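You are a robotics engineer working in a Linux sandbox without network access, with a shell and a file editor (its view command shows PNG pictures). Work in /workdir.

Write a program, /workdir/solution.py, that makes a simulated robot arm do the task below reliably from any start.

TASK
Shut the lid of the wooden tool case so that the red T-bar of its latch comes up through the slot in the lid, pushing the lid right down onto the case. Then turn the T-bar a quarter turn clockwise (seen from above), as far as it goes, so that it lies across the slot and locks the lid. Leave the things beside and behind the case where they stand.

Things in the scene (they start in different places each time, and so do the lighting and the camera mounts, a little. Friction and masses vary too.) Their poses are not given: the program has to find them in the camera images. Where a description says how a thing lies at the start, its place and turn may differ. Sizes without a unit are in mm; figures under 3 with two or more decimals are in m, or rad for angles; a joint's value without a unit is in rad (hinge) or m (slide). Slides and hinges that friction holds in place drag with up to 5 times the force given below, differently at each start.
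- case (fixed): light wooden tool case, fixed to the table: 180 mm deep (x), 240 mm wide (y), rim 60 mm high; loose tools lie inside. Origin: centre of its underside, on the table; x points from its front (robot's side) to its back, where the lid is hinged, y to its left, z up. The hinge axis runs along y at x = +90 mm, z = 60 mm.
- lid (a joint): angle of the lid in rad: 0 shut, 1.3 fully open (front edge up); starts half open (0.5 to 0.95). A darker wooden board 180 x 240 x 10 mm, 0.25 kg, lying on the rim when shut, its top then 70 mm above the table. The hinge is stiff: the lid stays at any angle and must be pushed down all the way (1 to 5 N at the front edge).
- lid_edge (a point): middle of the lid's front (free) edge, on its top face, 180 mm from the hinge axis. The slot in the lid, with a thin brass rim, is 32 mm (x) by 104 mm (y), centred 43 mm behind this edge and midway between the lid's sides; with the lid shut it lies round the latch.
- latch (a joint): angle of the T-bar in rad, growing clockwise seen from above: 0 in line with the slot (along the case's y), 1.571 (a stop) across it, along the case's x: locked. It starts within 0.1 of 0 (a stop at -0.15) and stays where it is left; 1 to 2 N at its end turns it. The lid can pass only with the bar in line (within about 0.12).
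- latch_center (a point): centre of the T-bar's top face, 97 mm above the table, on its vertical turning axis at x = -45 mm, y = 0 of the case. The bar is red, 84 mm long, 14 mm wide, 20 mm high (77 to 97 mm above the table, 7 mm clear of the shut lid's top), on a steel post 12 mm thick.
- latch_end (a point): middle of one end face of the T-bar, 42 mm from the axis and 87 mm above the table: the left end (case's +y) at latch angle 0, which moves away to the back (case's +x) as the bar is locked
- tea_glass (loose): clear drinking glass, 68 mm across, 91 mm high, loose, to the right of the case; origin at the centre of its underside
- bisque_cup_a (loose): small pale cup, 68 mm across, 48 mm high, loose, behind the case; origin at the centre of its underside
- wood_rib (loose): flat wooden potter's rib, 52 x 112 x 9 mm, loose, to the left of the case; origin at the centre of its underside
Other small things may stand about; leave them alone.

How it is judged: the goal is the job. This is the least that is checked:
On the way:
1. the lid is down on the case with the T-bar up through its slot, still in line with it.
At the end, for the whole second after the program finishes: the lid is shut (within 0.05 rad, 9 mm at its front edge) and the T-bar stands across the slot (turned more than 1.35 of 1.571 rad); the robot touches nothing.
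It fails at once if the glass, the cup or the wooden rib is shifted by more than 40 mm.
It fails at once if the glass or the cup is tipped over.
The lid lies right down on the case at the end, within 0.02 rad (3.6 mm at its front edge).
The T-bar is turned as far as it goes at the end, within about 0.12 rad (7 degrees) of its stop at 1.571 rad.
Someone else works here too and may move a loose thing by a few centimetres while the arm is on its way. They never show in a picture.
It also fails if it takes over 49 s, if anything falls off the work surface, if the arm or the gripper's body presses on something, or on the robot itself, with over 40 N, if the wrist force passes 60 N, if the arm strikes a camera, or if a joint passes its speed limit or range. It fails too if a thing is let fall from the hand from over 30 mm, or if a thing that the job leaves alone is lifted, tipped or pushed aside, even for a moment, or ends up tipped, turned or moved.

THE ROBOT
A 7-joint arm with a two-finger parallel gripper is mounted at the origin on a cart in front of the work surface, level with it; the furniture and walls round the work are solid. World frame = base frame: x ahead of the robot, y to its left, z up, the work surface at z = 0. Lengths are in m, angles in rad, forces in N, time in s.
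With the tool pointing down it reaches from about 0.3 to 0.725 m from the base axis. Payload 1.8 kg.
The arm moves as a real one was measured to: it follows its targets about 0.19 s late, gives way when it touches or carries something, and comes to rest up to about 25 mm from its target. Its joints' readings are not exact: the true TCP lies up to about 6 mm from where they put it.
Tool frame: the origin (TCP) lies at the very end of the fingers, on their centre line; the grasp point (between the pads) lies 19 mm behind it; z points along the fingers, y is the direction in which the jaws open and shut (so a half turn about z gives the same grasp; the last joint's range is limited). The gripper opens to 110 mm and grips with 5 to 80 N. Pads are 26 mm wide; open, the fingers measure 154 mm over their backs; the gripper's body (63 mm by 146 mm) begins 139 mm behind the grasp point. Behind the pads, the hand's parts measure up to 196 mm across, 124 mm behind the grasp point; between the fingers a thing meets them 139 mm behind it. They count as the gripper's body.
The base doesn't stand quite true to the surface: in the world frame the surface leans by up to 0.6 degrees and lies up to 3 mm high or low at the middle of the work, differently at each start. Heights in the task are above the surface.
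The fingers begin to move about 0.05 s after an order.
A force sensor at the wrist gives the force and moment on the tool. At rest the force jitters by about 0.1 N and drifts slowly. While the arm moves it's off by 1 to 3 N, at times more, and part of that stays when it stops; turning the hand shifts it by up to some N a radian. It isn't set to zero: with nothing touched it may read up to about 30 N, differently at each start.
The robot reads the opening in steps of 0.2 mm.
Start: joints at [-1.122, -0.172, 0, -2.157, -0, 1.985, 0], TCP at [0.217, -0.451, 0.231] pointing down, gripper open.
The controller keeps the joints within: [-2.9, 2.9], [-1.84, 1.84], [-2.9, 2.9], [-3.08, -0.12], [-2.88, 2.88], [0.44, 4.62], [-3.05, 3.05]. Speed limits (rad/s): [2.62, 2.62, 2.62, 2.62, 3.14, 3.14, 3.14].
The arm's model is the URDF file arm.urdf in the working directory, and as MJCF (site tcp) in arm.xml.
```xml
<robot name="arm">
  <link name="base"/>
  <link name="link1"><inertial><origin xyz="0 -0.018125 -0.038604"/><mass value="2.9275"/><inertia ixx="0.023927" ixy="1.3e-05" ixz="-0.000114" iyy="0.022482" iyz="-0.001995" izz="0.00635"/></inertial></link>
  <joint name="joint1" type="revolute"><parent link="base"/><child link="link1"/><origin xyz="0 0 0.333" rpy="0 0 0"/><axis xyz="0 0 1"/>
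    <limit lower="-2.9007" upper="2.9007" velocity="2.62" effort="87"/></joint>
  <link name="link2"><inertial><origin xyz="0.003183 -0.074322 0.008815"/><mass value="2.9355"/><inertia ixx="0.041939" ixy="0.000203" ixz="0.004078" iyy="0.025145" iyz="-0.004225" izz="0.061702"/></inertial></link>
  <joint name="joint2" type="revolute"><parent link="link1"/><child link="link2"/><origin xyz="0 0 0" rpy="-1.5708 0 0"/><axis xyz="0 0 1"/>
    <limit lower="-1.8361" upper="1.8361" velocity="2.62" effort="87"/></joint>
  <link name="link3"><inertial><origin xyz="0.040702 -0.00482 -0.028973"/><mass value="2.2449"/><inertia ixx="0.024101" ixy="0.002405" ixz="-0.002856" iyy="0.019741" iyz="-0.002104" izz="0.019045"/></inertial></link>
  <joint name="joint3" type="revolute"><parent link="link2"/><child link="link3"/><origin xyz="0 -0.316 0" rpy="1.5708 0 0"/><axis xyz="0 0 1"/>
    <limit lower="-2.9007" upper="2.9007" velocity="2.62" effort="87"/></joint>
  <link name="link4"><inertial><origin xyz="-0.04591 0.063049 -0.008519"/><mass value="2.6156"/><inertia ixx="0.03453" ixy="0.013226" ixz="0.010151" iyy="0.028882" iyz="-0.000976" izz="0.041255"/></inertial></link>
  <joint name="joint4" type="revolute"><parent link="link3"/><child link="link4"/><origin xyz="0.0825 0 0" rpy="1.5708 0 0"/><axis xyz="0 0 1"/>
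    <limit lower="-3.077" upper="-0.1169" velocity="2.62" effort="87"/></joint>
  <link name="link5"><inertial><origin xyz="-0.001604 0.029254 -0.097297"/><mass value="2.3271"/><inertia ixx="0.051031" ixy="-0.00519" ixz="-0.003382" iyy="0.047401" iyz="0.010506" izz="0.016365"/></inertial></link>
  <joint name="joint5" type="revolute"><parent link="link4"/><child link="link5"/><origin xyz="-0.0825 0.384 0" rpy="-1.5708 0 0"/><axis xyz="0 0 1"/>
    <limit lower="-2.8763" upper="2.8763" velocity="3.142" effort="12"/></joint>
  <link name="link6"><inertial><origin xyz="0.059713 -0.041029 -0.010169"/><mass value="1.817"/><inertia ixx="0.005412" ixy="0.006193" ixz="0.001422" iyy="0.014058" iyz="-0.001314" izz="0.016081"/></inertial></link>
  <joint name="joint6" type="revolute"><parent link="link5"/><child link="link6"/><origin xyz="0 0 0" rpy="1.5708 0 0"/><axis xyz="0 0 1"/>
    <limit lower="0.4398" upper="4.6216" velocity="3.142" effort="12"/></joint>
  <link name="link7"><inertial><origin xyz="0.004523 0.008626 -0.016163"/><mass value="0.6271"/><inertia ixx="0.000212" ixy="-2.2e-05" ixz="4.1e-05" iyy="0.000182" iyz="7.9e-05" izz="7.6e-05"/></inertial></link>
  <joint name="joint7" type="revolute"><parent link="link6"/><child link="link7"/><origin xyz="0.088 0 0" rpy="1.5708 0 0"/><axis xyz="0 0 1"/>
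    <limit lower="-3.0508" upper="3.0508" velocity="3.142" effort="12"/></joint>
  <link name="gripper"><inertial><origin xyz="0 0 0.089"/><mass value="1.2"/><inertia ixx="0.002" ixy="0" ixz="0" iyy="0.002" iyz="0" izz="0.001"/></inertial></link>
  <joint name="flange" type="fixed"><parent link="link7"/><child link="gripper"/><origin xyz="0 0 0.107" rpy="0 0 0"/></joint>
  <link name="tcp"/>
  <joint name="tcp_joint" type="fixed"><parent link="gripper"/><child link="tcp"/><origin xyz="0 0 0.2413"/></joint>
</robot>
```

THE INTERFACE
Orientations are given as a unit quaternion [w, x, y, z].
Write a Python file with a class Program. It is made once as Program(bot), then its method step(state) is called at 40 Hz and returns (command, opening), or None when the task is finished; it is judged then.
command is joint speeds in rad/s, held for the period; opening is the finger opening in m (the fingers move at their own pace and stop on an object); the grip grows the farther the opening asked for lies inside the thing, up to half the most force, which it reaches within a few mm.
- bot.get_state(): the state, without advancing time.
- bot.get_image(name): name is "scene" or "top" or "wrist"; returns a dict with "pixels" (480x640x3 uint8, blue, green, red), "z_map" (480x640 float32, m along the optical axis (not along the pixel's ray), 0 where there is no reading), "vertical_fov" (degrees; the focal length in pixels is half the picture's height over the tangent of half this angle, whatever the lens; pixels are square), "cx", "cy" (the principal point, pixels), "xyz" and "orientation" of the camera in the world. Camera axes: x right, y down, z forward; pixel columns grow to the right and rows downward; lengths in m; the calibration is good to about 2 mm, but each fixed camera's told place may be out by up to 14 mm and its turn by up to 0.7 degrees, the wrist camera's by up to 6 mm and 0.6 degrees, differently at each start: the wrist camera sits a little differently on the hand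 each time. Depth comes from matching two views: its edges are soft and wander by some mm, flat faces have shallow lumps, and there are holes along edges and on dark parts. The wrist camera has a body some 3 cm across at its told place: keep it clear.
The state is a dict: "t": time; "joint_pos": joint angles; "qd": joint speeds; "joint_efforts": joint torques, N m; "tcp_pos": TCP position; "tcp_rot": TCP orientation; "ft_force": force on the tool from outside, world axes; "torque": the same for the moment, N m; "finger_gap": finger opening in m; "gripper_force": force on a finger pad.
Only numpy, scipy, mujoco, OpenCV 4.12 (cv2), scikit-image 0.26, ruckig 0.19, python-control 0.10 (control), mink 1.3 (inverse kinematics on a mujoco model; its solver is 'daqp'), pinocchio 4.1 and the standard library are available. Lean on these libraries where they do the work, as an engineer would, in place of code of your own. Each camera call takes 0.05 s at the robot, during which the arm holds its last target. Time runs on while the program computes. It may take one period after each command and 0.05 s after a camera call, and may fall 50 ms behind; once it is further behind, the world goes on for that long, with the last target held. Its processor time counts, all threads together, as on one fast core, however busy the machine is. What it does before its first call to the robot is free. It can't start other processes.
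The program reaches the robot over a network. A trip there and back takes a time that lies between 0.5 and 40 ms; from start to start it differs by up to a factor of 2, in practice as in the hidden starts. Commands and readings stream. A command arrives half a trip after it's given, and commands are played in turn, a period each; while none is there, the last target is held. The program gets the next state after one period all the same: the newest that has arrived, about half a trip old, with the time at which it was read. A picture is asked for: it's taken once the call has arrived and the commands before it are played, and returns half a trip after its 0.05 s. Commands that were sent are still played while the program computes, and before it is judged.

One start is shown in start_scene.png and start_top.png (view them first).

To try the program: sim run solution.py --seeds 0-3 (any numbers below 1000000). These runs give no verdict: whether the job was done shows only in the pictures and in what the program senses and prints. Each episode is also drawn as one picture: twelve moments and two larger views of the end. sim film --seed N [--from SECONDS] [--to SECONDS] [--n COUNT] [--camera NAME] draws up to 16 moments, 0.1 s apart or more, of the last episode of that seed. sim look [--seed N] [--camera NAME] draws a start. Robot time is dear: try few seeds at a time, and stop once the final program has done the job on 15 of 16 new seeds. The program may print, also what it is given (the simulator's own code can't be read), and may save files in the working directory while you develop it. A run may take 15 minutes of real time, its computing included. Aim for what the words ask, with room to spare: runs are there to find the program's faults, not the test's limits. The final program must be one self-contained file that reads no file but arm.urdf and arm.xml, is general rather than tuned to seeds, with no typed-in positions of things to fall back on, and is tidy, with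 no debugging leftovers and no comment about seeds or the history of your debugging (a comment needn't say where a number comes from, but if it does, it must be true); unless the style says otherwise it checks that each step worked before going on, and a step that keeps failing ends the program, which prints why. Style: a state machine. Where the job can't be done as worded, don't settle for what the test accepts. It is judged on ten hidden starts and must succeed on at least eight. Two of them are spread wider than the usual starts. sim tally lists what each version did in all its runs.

View /workdir/start_scene.png

View /workdir/start_top.png

```bash
cd /workdir; ls -la; cat arm.xml; sim --help; sim run --help; sim look --help; sim film --help; nproc
```

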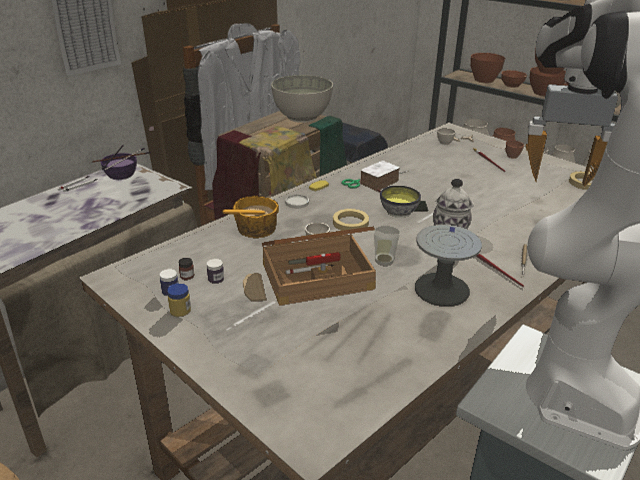

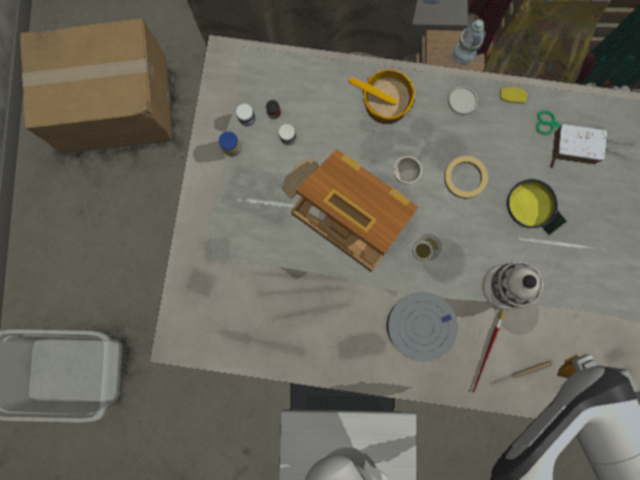

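```text
total 980
drwxr-xr-x  3 agent agent   4096 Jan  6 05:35 .
drwxr-xr-x 23 root  root    4096 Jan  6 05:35 ..
-rw-r--r--  1 agent agent   3548 Jan  1  1970 arm.urdf
-rw-r--r--  1 agent agent   2519 Jan  1  1970 arm.xml
drwxr-xr-x  2 agent agent   4096 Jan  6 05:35 pics
-rw-r--r--  1 agent agent 550005 Jan  1  1970 start_scene.png
-rw-r--r--  1 agent agent 429272 Jan  1  1970 start_top.png
<mujoco model="arm">
  <compiler angle="radian" eulerseq="XYZ"/>
  <worldbody>
    <body name="link1" pos="0 0 0.333" euler="0 0 0">
      <joint name="joint1" axis="0 0 1" range="-2.9007 2.9007" armature="0.159"/>
      <inertial pos="0 -0.018125 -0.038604" mass="2.9275" fullinertia="0.023927 0.022482 0.00635 1.3e-05 -0.000114 -0.001995"/>
      <body name="link2" pos="0 0 0" euler="-1.5708 0 0">
        <joint name="joint2" axis="0 0 1" range="-1.8361 1.8361" armature="0.119"/>
        <inertial pos="0.003183 -0.074322 0.008815" mass="2.9355" fullinertia="0.041939 0.025145 0.061702 0.000203 0.004078 -0.004225"/>
        <body name="link3" pos="0 -0.316 0" euler="1.5708 0 0">
          <joint name="joint3" axis="0 0 1" range="-2.9007 2.9007" armature="0.101"/>
          <inertial pos="0.040702 -0.00482 -0.028973" mass="2.2449" fullinertia="0.024101 0.019741 0.019045 0.002405 -0.002856 -0.002104"/>
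          <body name="link4" pos="0.0825 0 0" euler="1.5708 0 0">
            <joint name="joint4" axis="0 0 1" range="-3.077 -0.1169" armature="0.0946"/>
            <inertial pos="-0.04591 0.063049 -0.008519" mass="2.6156" fullinertia="0.03453 0.028882 0.041255 0.013226 0.010151 -0.000976"/>
            <body name="link5" pos="-0.0825 0.384 0" euler="-1.5708 0 0">
              <joint name="joint5" axis="0 0 1" range="-2.8763 2.8763" armature="0.0529"/>
              <inertial pos="-0.001604 0.029254 -0.097297" mass="2.3271" fullinertia="0.051031 0.047401 0.016365 -0.00519 -0.003382 0.010506"/>
              <body name="link6" pos="0 0 0" euler="1.5708 0 0">
                <joint name="joint6" axis="0 0 1" range="0.4398 4.6216" armature="0.0323"/>
                <inertial pos="0.059713 -0.041029 -0.010169" mass="1.817" fullinertia="0.005412 0.014058 0.016081 0.006193 0.001422 -0.001314"/>
                <body name="link7" pos="0.088 0 0" euler="1.5708 0 0">
                  <joint name="joint7" axis="0 0 1" range="-3.0508 3.0508" armature="0.027"/>
                  <inertial pos="0.004523 0.008626 -0.016163" mass="0.6271" fullinertia="0.000212 0.000182 7.6e-05 -2.2e-05 4.1e-05 7.9e-05"/>
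                  <body name="gripper" pos="0 0 0.107" euler="0 0 0">
                    <inertial pos="0 0 0.089" mass="1.2" diaginertia="0.002 0.002 0.001"/>
                    <site name="tcp" pos="0 0 0.2413"/>
                  </body>
                </body>
              </body>
            </body>
          </body>
        </body>
      </body>
    </body>
  </worldbody>
</mujoco>usage: sim [-h] {run,look,film,tally} ...

positional arguments:
  {run,look,film,tally}

options:
  -h, --help            show this help message and exit
usage: sim run [-h] [--seeds SEEDS] [--film] program

positional arguments:
  program

options:
  -h, --help     show this help message and exit
  --seeds SEEDS
  --film
usage: sim look [-h] [--seed SEED] [--camera CAMERA]

options:
  -h, --help       show this help message and exit
  --seed SEED
  --camera CAMERA
usage: sim film [-h] [--seed SEED] [--from START] [--to STOP] [--n N]
                [--camera CAMERA]

options:
  -h, --help       show this help message and exit
  --seed SEED
  --from START
  --to STOP
  --n N
  --camera CAMERA
4
```

```bash
cd /workdir; for s in 1 2 3 4 5 6; do sim look --seed $s --camera top; sim look --seed $s --camera scene; done; sim look --seed 1 --camera wrist; ls pics; sim tally
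```

```text
picture: /workdir/pics/look_1.png
picture: /workdir/pics/look_2.png
picture: /workdir/pics/look_3.png
picture: /workdir/pics/look_4.png
picture: /workdir/pics/look_5.png
picture: /workdir/pics/look_6.png
picture: /workdir/pics/look_7.png
picture: /workdir/pics/look_8.png
picture: /workdir/pics/look_9.png
picture: /workdir/pics/look_10.png
picture: /workdir/pics/look_11.png
picture: /workdir/pics/look_12.png
picture: /workdir/pics/look_13.png
look_1.png
look_10.png
look_11.png
look_12.png
look_13.png
look_2.png
look_3.png
look_4.png
look_5.png
look_6.png
look_7.png
look_8.png
look_9.png
no runs yet
```

```bash
cd /workdir; python3 -c "
import cv2,numpy as np
I=[cv2.imread(f'pics/look_{i}.png') for i in range(1,14)]
print(I[0].shape)
t=I[0:12:2];s=I[1:12:2]
cv2.imwrite('/tmp/t.png',np.vstack([np.hstack(t[:3]),np.hstack(t[3:])]))
cv2.imwrite('/tmp/s.png',np.vstack([np.hstack(s[:3]),np.hstack(s[3:])]))
"
```

View /tmp/t.png

View /tmp/s.png

View /workdir/pics/look_13.png

```text
(480, 640, 3)
```

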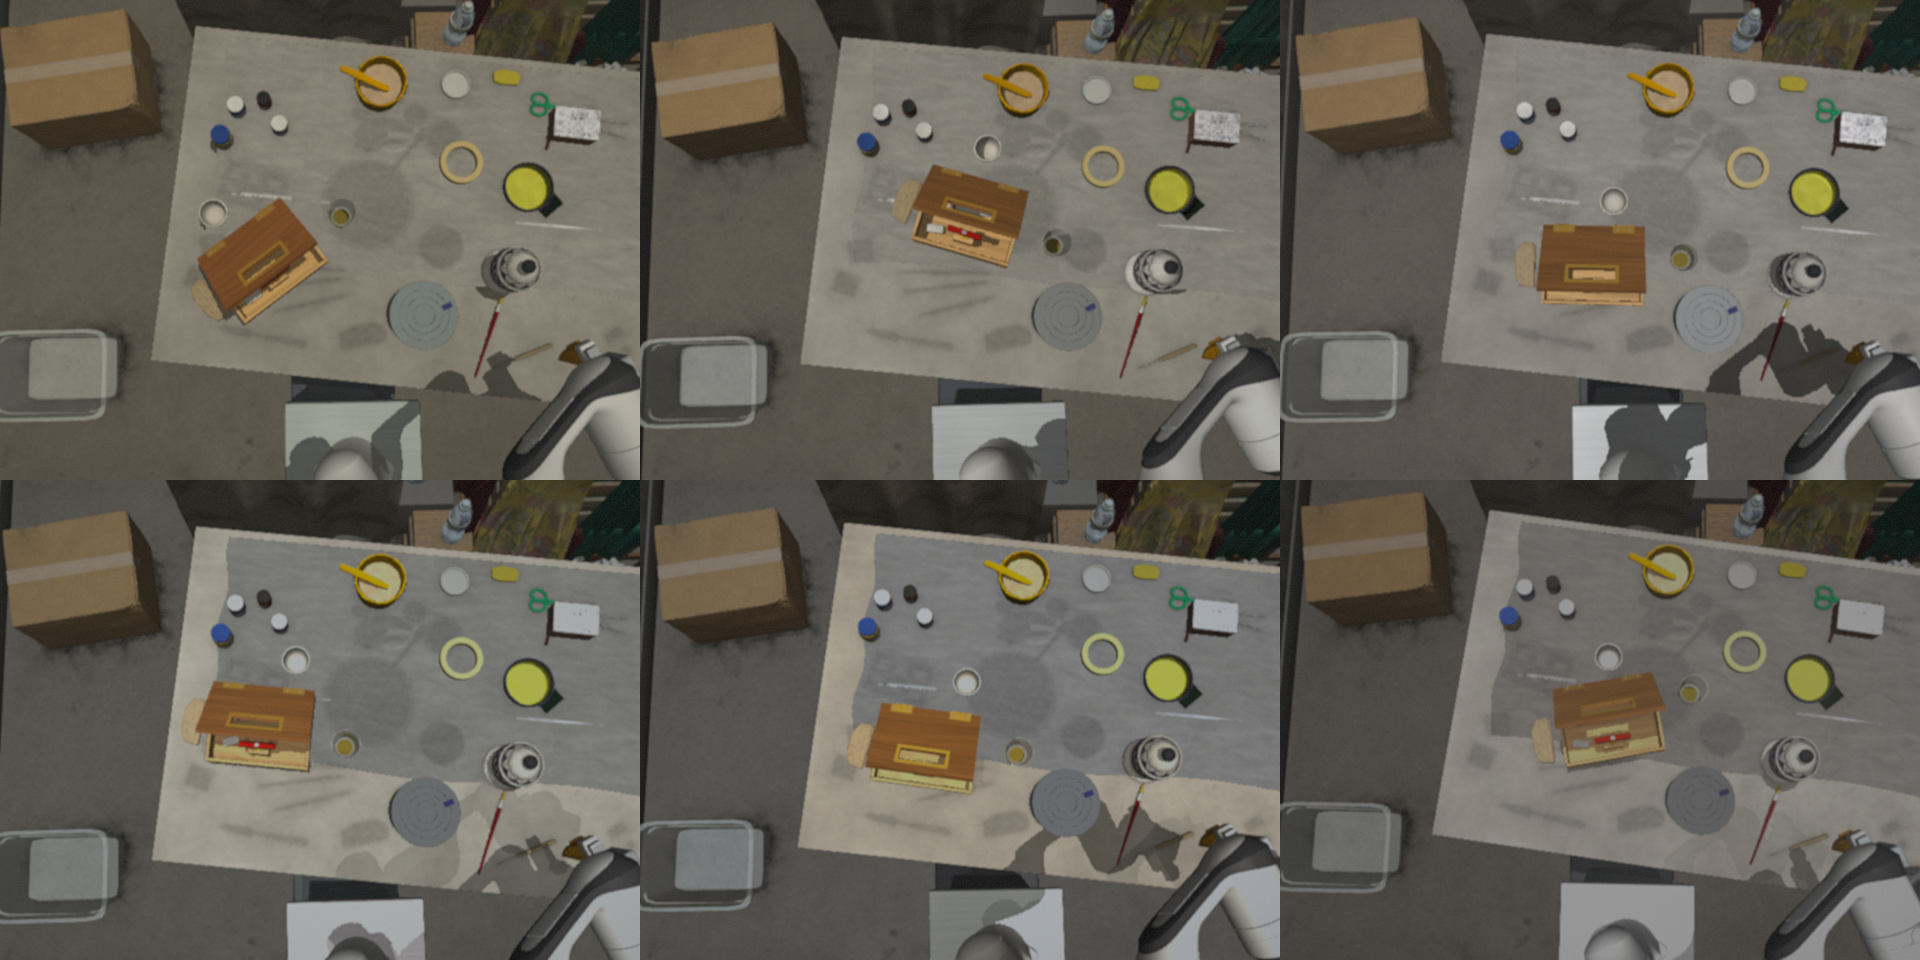

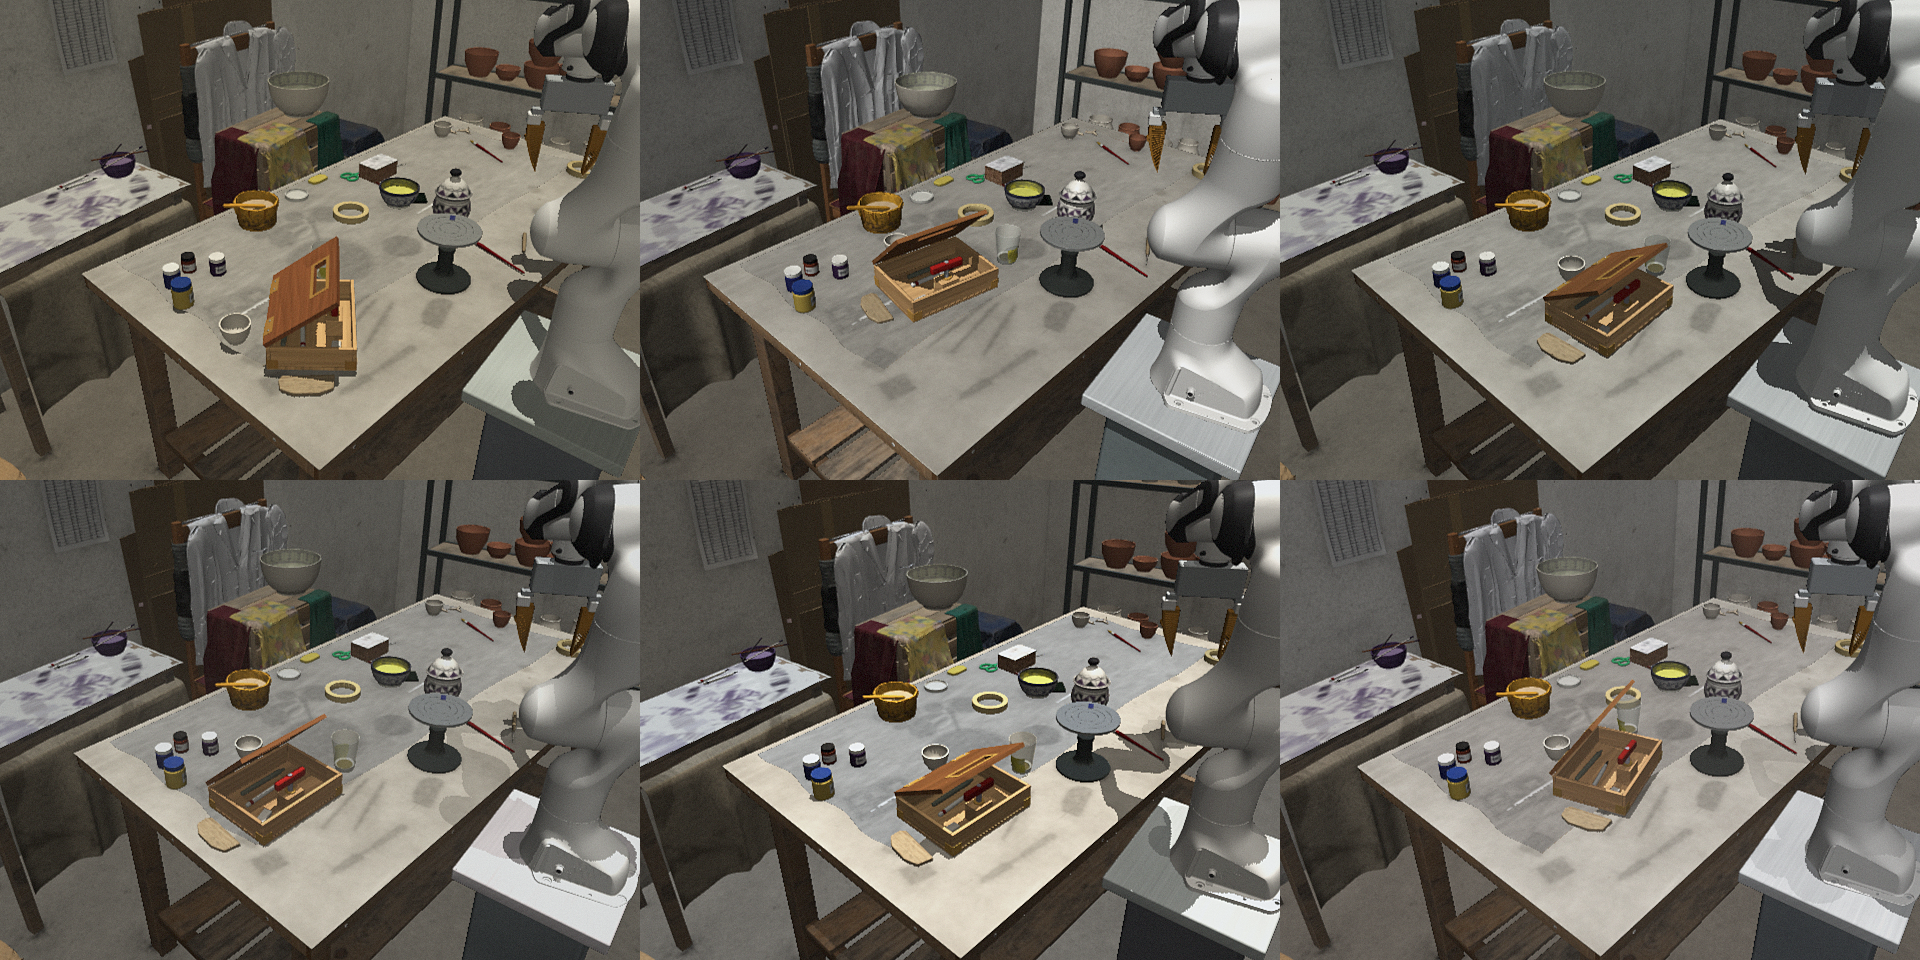

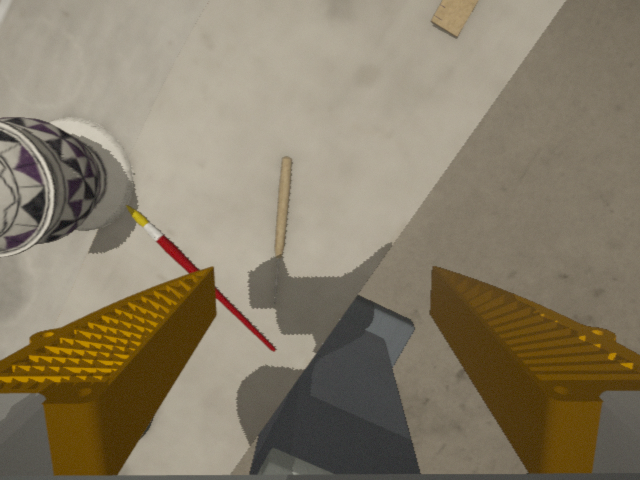

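```bash
cd /workdir; mkdir -p data dev; cat > dev/probe.py <<'E'
import pickle,glob,numpy as np
class Program:
    def __init__(s,bot): s.bot=bot
    def step(s,st):
        d={n:s.bot.get_image(n) for n in('top','scene','wrist')}; d['st']=st
        k=int(abs(d['top']['xyz'][0]*1e7))%100000
        pickle.dump(d,open(f'data/start_{k}.pkl','wb'))
        print(k,st)
        for n in('top','scene','wrist'): print(n,{a:b for a,b in d[n].items() if a not in('pixels','z_map')})
        return None
E
time sim run dev/probe.py --seeds 0-7; ls data
```

```text
seed 0: ran (1.52 s)
  peaks (forces smoothed over 0.04 s; joint_speed as a share of its limit): {'wrist_N': 0.07, 'joint_speed': 0.0}
  printed:
    91884 {'t': 0.0, 'joint_pos': array([-1.12200134e+00, -1.64323169e-01,  2.12810789e-06, -2.16025155e+00,
           -2.52635306e-07,  1.98471978e+00,  2.27914501e-06]), 'qd': array([-2.27253183e-03, -5.83434552e-04, -1.35350740e-03, -2.76222545e-04,
            1.26925565e-03,  2.73133579e-03, -5.94427765e-05]), 'joint_efforts': array([ -0.06370347, -28.34305715,  -0.23935183,  26.3380028 ,
             0.73495495,   2.99115396,   0.04845782]), 'tcp_pos': array([ 0.21591301, -0.44835037,  0.22575336]), 'tcp_rot': array([-0.00298141,  0.84670983, -0.53202543, -0.00474543]), 'ft_force': array([  8.17548223,  15.92075186, -26.68049348]), 'torque': array([ 0.47626912, -0.02885153,  0.12514815]), 'gripper_force': 0.0, 'finger_gap': 0.11051}
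    top {'vertical_fov': 43.832552512159374, 'cx': 326.6182514435072, 'cy': 235.88861699826975, 'xyz': array([0.38918843, 0.07185702, 1.45077766]), 'orientation': array([ 0.04796244, -0.70439745,  0.70674249, -0.04515395])}
    scene {'vertical_fov': 42.97983396193993, 'cx': 317.2845718514567, 'cy': 243.17219274618446, 'xyz': array([-0.166482  ,  0.9807376 ,  0.87312373]), 'orientation': array([ 0.15620305, -0.25917893,  0.83711992, -0.45569412])}
    wrist {'vertical_fov': 56.08305738449904, 'cx': 323.78703595550013, 'cy': 241.5392113674509, 'xyz': array([ 0.25162807, -0.51416002,  0.44709424]), 'orientation': array([-0.02576992, -0.22079831,  0.96862483,  0.11113033])}
seed 1: ran (1.52 s)
  peaks (forces smoothed over 0.04 s; joint_speed as a share of its limit): {'wrist_N': 0.05, 'joint_speed': 0.0}
  printed:
    7228 {'t': 0.0, 'joint_pos': array([-1.12199984e+00, -1.64328455e-01,  3.09992701e-07, -2.16025572e+00,
            3.20799113e-07,  1.98472356e+00, -5.59170609e-07]), 'qd': array([-0.00200408,  0.00017019,  0.00202043,  0.00189306,  0.00137965,
            0.00122976,  0.00112494]), 'joint_efforts': array([  0.20759445, -28.39465597,   0.07838214,  26.33059103,
             0.75580762,   2.98668993,   0.04820402]), 'tcp_pos': array([ 0.21591309, -0.44835042,  0.22575436]), 'tcp_rot': array([-0.00298046,  0.84671045, -0.53202446, -0.00474313]), 'ft_force': array([  2.42818373, -15.02979049,  -6.87593484]), 'torque': array([ 0.03756012, -0.00897683,  0.00231203]), 'gripper_force': 0.0, 'finger_gap': 0.11051}
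    top {'vertical_fov': 43.832552512159374, 'cx': 326.6182514435072, 'cy': 235.88861699826975, 'xyz': array([0.39072289, 0.07304822, 1.43838018]), 'orientation': array([ 0.0349348 , -0.6995128 ,  0.71287672, -0.03561146])}
    scene {'vertical_fov': 42.97983396193993, 'cx': 317.2845718514567, 'cy': 243.17219274618446, 'xyz': array([-0.13985849,  1.00677643,  0.86527901]), 'orientation': array([ 0.15603624, -0.28249199,  0.82890732, -0.45690658])}
    wrist {'vertical_fov': 56.08305738449904, 'cx': 323.78703595550013, 'cy': 241.5392113674509, 'xyz': array([ 0.25162265, -0.51416051,  0.44709823]), 'orientation': array([-0.02576951, -0.22079831,  0.96862506,  0.11112846])}
seed 2: ran (1.52 s)
  peaks (forces smoothed over 0.04 s; joint_speed as a share of its limit): {'wrist_N': 0.06, 'joint_speed': 0.0}
  printed:
    95102 {'t': 0.0, 'joint_pos': array([-1.12199792e+00, -1.64320453e-01,  7.16241453e-06, -2.16025090e+00,
           -1.25559862e-06,  1.98472452e+00,  5.00050036e-07]), 'qd': array([ 1.43700488e-03,  1.64975027e-03,  1.39013330e-03, -1.15291542e-03,
            1.15891061e-03,  7.66024229e-05, -4.01420592e-04]), 'joint_efforts': array([ -0.12808216, -28.33085177,  -0.319764  ,  26.34025946,
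             0.73251324,   2.99275453,   0.04291723]), 'tcp_pos': array([ 0.21591715, -0.4483502 ,  0.22575271]), 'tcp_rot': array([-0.00297994,  0.84671265, -0.53202096, -0.00474477]), 'ft_force': array([ -0.60940477,  -5.8489078 , -22.85711108]), 'torque': array([ 0.17479922, -0.32399536,  0.07581079]), 'gripper_force': 0.0, 'finger_gap': 0.11051}
    top {'vertical_fov': 43.832552512159374, 'cx': 326.6182514435072, 'cy': 235.88861699826975, 'xyz': array([0.36951022, 0.05068016, 1.47401928]), 'orientation': array([ 0.05209855, -0.69430308,  0.71653992, -0.0424207 ])}
    scene {'vertical_fov': 42.97983396193993, 'cx': 317.2845718514567, 'cy': 243.17219274618446, 'xyz': array([-0.17539167,  0.98570568,  0.87041879]), 'orientation': array([ 0.15598791, -0.27768864,  0.83209294, -0.45406842])}
    wrist {'vertical_fov': 56.08305738449904, 'cx': 323.78703595550013, 'cy': 241.5392113674509, 'xyz': array([ 0.25162781, -0.51416086,  0.44709464]), 'orientation': array([-0.02577078, -0.22080119,  0.96862415,  0.11113035])}
seed 3: ran (1.51 s)
  peaks (forces smoothed over 0.04 s; joint_speed as a share of its limit): {'wrist_N': 0.07, 'joint_speed': 0.0}
  printed:
    18682 {'t': 0.0, 'joint_pos': array([-1.12199948e+00, -1.64349415e-01,  2.63916030e-05, -2.16026816e+00,
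            2.27618705e-06,  1.98472502e+00,  8.90085221e-07]), 'qd': array([ 2.71754268e-04,  1.81895896e-03, -3.22275290e-04, -9.41927033e-04,
            6.17931672e-05, -2.08732658e-03, -9.30486098e-05]), 'joint_efforts': array([ -0.27101519, -28.53520391,  -0.48951372,  26.2860493 ,
             0.72039657,   2.97334512,   0.05044466]), 'tcp_pos': array([ 0.21592373, -0.44834239,  0.22575909]), 'tcp_rot': array([-0.00297669,  0.84671681, -0.53201439, -0.0047396 ]), 'ft_force': array([ 7.46970921, -0.11300158,  0.53552426]), 'torque': array([-0.00997713, -0.10366427,  0.04863754]), 'gripper_force': 0.0, 'finger_gap': 0.11051}
    top {'vertical_fov': 43.832552512159374, 'cx': 326.6182514435072, 'cy': 235.88861699826975, 'xyz': array([0.3718683 , 0.05676119, 1.46415132]), 'orientation': array([ 0.04489166, -0.70137549,  0.71003961, -0.04359948])}
    scene {'vertical_fov': 42.97983396193993, 'cx': 317.2845718514567, 'cy': 243.17219274618446, 'xyz': array([-0.17031297,  1.0027152 ,  0.86395763]), 'orientation': array([ 0.15552056, -0.28713043,  0.82335475, -0.46417284])}
    wrist {'vertical_fov': 56.08305738449904, 'cx': 323.78703595550013, 'cy': 241.5392113674509, 'xyz': array([ 0.25163795, -0.51414682,  0.44710278]), 'orientation': array([-0.025772  , -0.22081081,  0.96862276,  0.11112311])}
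seed 4: ran (1.54 s)
  peaks (forces smoothed over 0.04 s; joint_speed as a share of its limit): {'wrist_N': 0.09, 'joint_speed': 0.0}
  printed:
    10584 {'t': 0.0, 'joint_pos': array([-1.12199934e+00, -1.64336759e-01,  9.11852808e-07, -2.16025893e+00,
            5.79431974e-07,  1.98472411e+00, -2.19647798e-06]), 'qd': array([-6.71270739e-04, -1.40886923e-03, -7.90133679e-04, -7.08243723e-05,
            1.22739519e-03, -1.20459282e-03,  8.68648147e-05]), 'joint_efforts': array([ 1.65787578e-01, -2.84657307e+01,  2.17139768e-02,  2.63111086e+01,
            7.46563449e-01,  2.98528050e+00,  4.15015429e-02]), 'tcp_pos': array([ 0.2159135 , -0.44834989,  0.22575704]), 'tcp_rot': array([-0.00297902,  0.84671117, -0.53202336, -0.0047407 ]), 'ft_force': array([-18.49633334,  -1.47152255,  -5.63824586]), 'torque': array([-0.0610709 ,  0.49083863,  0.14381889]), 'gripper_force': 0.0, 'finger_gap': 0.11051}
    top {'vertical_fov': 43.832552512159374, 'cx': 326.6182514435072, 'cy': 235.88861699826975, 'xyz': array([0.3910585 , 0.07183199, 1.43418194]), 'orientation': array([ 0.04258075, -0.69225253,  0.71879194, -0.04807762])}
    scene {'vertical_fov': 42.97983396193993, 'cx': 317.2845718514567, 'cy': 243.17219274618446, 'xyz': array([-0.15082663,  1.01517056,  0.89443911]), 'orientation': array([ 0.14648791, -0.28323787,  0.83000533, -0.45761201])}
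    wrist {'vertical_fov': 56.08305738449904, 'cx': 323.78703595550013, 'cy': 241.5392113674509, 'xyz': array([ 0.25161963, -0.51416005,  0.44710087]), 'orientation': array([-0.02576898, -0.22079847,  0.96862529,  0.11112627])}
seed 5: ran (1.52 s)
  peaks (forces smoothed over 0.04 s; joint_speed as a share of its limit): {'wrist_N': 0.05, 'joint_speed': 0.0}
  printed:
    98535 {'t': 0.0, 'joint_pos': array([-1.12199924e+00, -1.64312713e-01,  3.34135422e-06, -2.16024763e+00,
            6.41441701e-07,  1.98471992e+00, -2.49718727e-06]), 'qd': array([-0.00106549, -0.00186347,  0.0009005 , -0.00034917,  0.00116208,
           -0.00321518, -0.00189524]), 'joint_efforts': array([ -0.09750833, -28.26881202,  -0.28343347,  26.34857604,
             0.73157952,   2.99871575,   0.05053709]), 'tcp_pos': array([ 0.21591496, -0.44835011,  0.22575   ]), 'tcp_rot': array([-0.00298337,  0.84671186, -0.53202216, -0.00474797]), 'ft_force': array([  3.72949494, -18.75739013,  -3.63643705]), 'torque': array([-1.27512231, -0.15192844, -0.49631781]), 'gripper_force': 0.0, 'finger_gap': 0.11051}
    top {'vertical_fov': 43.832552512159374, 'cx': 326.6182514435072, 'cy': 235.88861699826975, 'xyz': array([0.35985352, 0.05547636, 1.46179014]), 'orientation': array([ 0.05180573, -0.69623964,  0.71432884, -0.04796697])}
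    scene {'vertical_fov': 42.97983396193993, 'cx': 317.2845718514567, 'cy': 243.17219274618446, 'xyz': array([-0.15575385,  1.01085193,  0.87058019]), 'orientation': array([ 0.16432195, -0.27799861,  0.82369152, -0.46609801])}
    wrist {'vertical_fov': 56.08305738449904, 'cx': 323.78703595550013, 'cy': 241.5392113674509, 'xyz': array([ 0.2516302 , -0.51416202,  0.44709124]), 'orientation': array([-0.0257709 , -0.22079957,  0.96862424,  0.11113277])}
seed 6: ran (1.51 s)
  peaks (forces smoothed over 0.04 s; joint_speed as a share of its limit): {'wrist_N': 0.08, 'joint_speed': 0.0}
  printed:
    43106 {'t': 0.0, 'joint_pos': array([-1.12200126e+00, -1.64324465e-01,  4.05536250e-07, -2.16025221e+00,
           -1.75510778e-06,  1.98472403e+00, -3.28872367e-07]), 'qd': array([ 7.91267406e-05, -4.85971078e-04, -2.43798531e-04,  5.38462077e-04,
            5.68045209e-04, -1.07858293e-03, -1.73548348e-04]), 'joint_efforts': array([ 1.56830299e-01, -2.83503296e+01,  1.03680763e-02,  2.63359231e+01,
            7.43855076e-01,  2.99264671e+00,  4.45173124e-02]), 'tcp_pos': array([ 0.21591251, -0.44835209,  0.22575405]), 'tcp_rot': array([-0.00297966,  0.84671027, -0.53202476, -0.00474364]), 'ft_force': array([-8.39627662, 21.12069562,  2.36827026]), 'torque': array([ 0.64570868,  0.33174078, -0.6680461 ]), 'gripper_force': 0.0, 'finger_gap': 0.11051}
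    top {'vertical_fov': 43.832552512159374, 'cx': 326.6182514435072, 'cy': 235.88861699826975, 'xyz': array([0.37431061, 0.04875599, 1.47291103]), 'orientation': array([-0.04321109,  0.71524626, -0.69624389,  0.04242668])}
    scene {'vertical_fov': 42.97983396193993, 'cx': 317.2845718514567, 'cy': 243.17219274618446, 'xyz': array([-0.14064638,  1.01863743,  0.89840379]), 'orientation': array([ 0.15930891, -0.26907917,  0.83176464, -0.45867707])}
    wrist {'vertical_fov': 56.08305738449904, 'cx': 323.78703595550013, 'cy': 241.5392113674509, 'xyz': array([ 0.25162402, -0.51416061,  0.44709694]), 'orientation': array([-0.02576984, -0.22079838,  0.96862487,  0.11112991])}
seed 7: ran (1.5 s)
  peaks (forces smoothed over 0.04 s; joint_speed as a share of its limit): {'wrist_N': 0.07, 'joint_speed': 0.0}
  printed:
    13965 {'t': 0.0, 'joint_pos': array([-1.12200085e+00, -1.64321603e-01,  1.79999096e-05, -2.16025457e+00,
            6.94576816e-07,  1.98472141e+00, -3.15823295e-07]), 'qd': array([ 5.47505489e-05,  9.87439213e-04,  2.10617998e-03, -9.77822114e-04,
            8.42299755e-04,  8.16389338e-04, -1.36800598e-03]), 'joint_efforts': array([ -0.20329227, -28.33992114,  -0.42355801,  26.34415232,
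             0.72415247,   2.98612341,   0.04924573]), 'tcp_pos': array([ 0.21591985, -0.44834607,  0.2257513 ]), 'tcp_rot': array([-0.00298143,  0.8467147 , -0.53201766, -0.00474716]), 'ft_force': array([  4.42583665, -14.84572139,   1.6685662 ]), 'torque': array([-0.35960376, -0.11630775, -0.14368125]), 'gripper_force': 0.0, 'finger_gap': 0.11051}
    top {'vertical_fov': 43.832552512159374, 'cx': 326.6182514435072, 'cy': 235.88861699826975, 'xyz': array([0.37139658, 0.06529508, 1.43662177]), 'orientation': array([ 0.03843833, -0.70169173,  0.70959351, -0.05126659])}
    scene {'vertical_fov': 42.97983396193993, 'cx': 317.2845718514567, 'cy': 243.17219274618446, 'xyz': array([-0.18673538,  0.9918712 ,  0.86266867]), 'orientation': array([ 0.16494308, -0.27237426,  0.8253246 , -0.46631036])}
    wrist {'vertical_fov': 56.08305738449904, 'cx': 323.78703595550013, 'cy': 241.5392113674509, 'xyz': array([ 0.25162574, -0.51415779,  0.44709986]), 'orientation': array([-0.02577233, -0.22080665,  0.96862292,  0.11112987])}
8 run
start_10584.pkl
start_13965.pkl
start_18682.pkl
start_43106.pkl
start_7228.pkl
start_91884.pkl
start_95102.pkl
start_98535.pkl

real	0m13.573s
user	0m0.041s
sys	0m0.010s
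```

```bash
cd /workdir; i=0; for k in 91884 7228 95102 18682 10584 98535 43106 13965; do mv data/start_$k.pkl data/s$i.pkl; i=$((i+1)); done
cat > dev/u.py <<'E'
import pickle,numpy as np,cv2
from scipy.spatial.transform import Rotation as Rot
def R(q): return Rot.from_quat(q,scalar_first=True).as_matrix()
def cloud(im):
    f=240/np.tan(np.radians(im['vertical_fov'])/2); v,u=np.mgrid[:480,:640]; z=im['z_map']
    P=np.stack([(u-im['cx'])/f*z,(v-im['cy'])/f*z,z],-1)
    return P@R(im['orientation']).T+im['xyz'], z>0
def hm(im,lo=-.02,hi=.25):
    P,ok=cloud(im); c=cv2.applyColorMap(np.clip((P[...,2]-lo)/(hi-lo)*255,0,255).astype('u1'),cv2.COLORMAP_TURBO); c[~ok]=0; return c
E
cd dev; python3 -c "
from u import *
D=[pickle.load(open(f'../data/s{i}.pkl','rb')) for i in range(8)]
cv2.imwrite('/tmp/a.png',np.vstack([np.hstack([hm(D[i]['top']) for i in (0,1,6)]),np.hstack([hm(D[0]['scene']),hm(D[6]['scene']),hm(D[0]['wrist'],0,.4)])]))
d=D[0];Rt=R(d['st']['tcp_rot']);print(Rt,Rt.T@(d['wrist']['xyz']-d['st']['tcp_pos']),Rt.T@R(d['wrist']['orientation']))
P,ok=cloud(d['top']);print(P[327,423],P[282,528],P[282,515])
P,ok=cloud(d['wrist']);T=(P-d['st']['tcp_pos'])@Rt
for z in np.arange(0.005,-.12,-.01):
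  m=ok&(abs(T[...,2]-z)<.003)&(abs(T[...,1])<.1)&(T[...,1]>0)&(abs(T[...,0])<.04)
  if m.any():print(round(z,3),np.percentile(T[m][:,:2],[2,98],axis=0).T.round(4).tolist())
"
```

View /tmp/a.png

```text
[[ 4.33852843e-01 -9.00970619e-01 -4.86363098e-03]
 [-9.00914026e-01 -4.33880104e-01  1.00981465e-02]
 [-1.12083660e-02  6.03818076e-07 -9.99937184e-01]] [ 0.07230305 -0.00362459 -0.22216524] [[-4.65432541e-04 -9.76451472e-01 -2.15736659e-01]
 [ 9.99999537e-01 -6.36170168e-04  7.21977303e-04]
 [-8.42221026e-04 -2.15736223e-01  9.76451316e-01]]
[ 0.36297218 -0.12931375  0.15627189] [ 0.45787301 -0.35439505  0.16921236] [ 0.45938355 -0.33480642  0.14276303]
0.005 [[-0.0329, 0.0077], [0.0588, 0.0954]]
-0.005 [[-0.0271, 0.0101], [0.0561, 0.0879]]
-0.015 [[-0.0175, 0.011], [0.0557, 0.0854]]
-0.025 [[-0.0187, 0.0108], [0.0557, 0.074]]
-0.035 [[-0.0146, 0.0109], [0.0558, 0.0776]]
-0.045 [[-0.0141, 0.0109], [0.0559, 0.0791]]
-0.055 [[-0.0131, 0.0111], [0.0562, 0.0825]]
-0.065 [[-0.0135, 0.0111], [0.0563, 0.0856]]
-0.075 [[-0.0143, 0.0113], [0.0562, 0.0872]]
-0.085 [[-0.013, 0.0114], [0.0562, 0.094]]
-0.095 [[-0.0131, 0.0113], [0.0564, 0.0908]]
-0.105 [[-0.013, 0.0113], [0.0563, 0.0844]]
-0.115 [[-0.0133, 0.0113], [0.0564, 0.0792]]
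```

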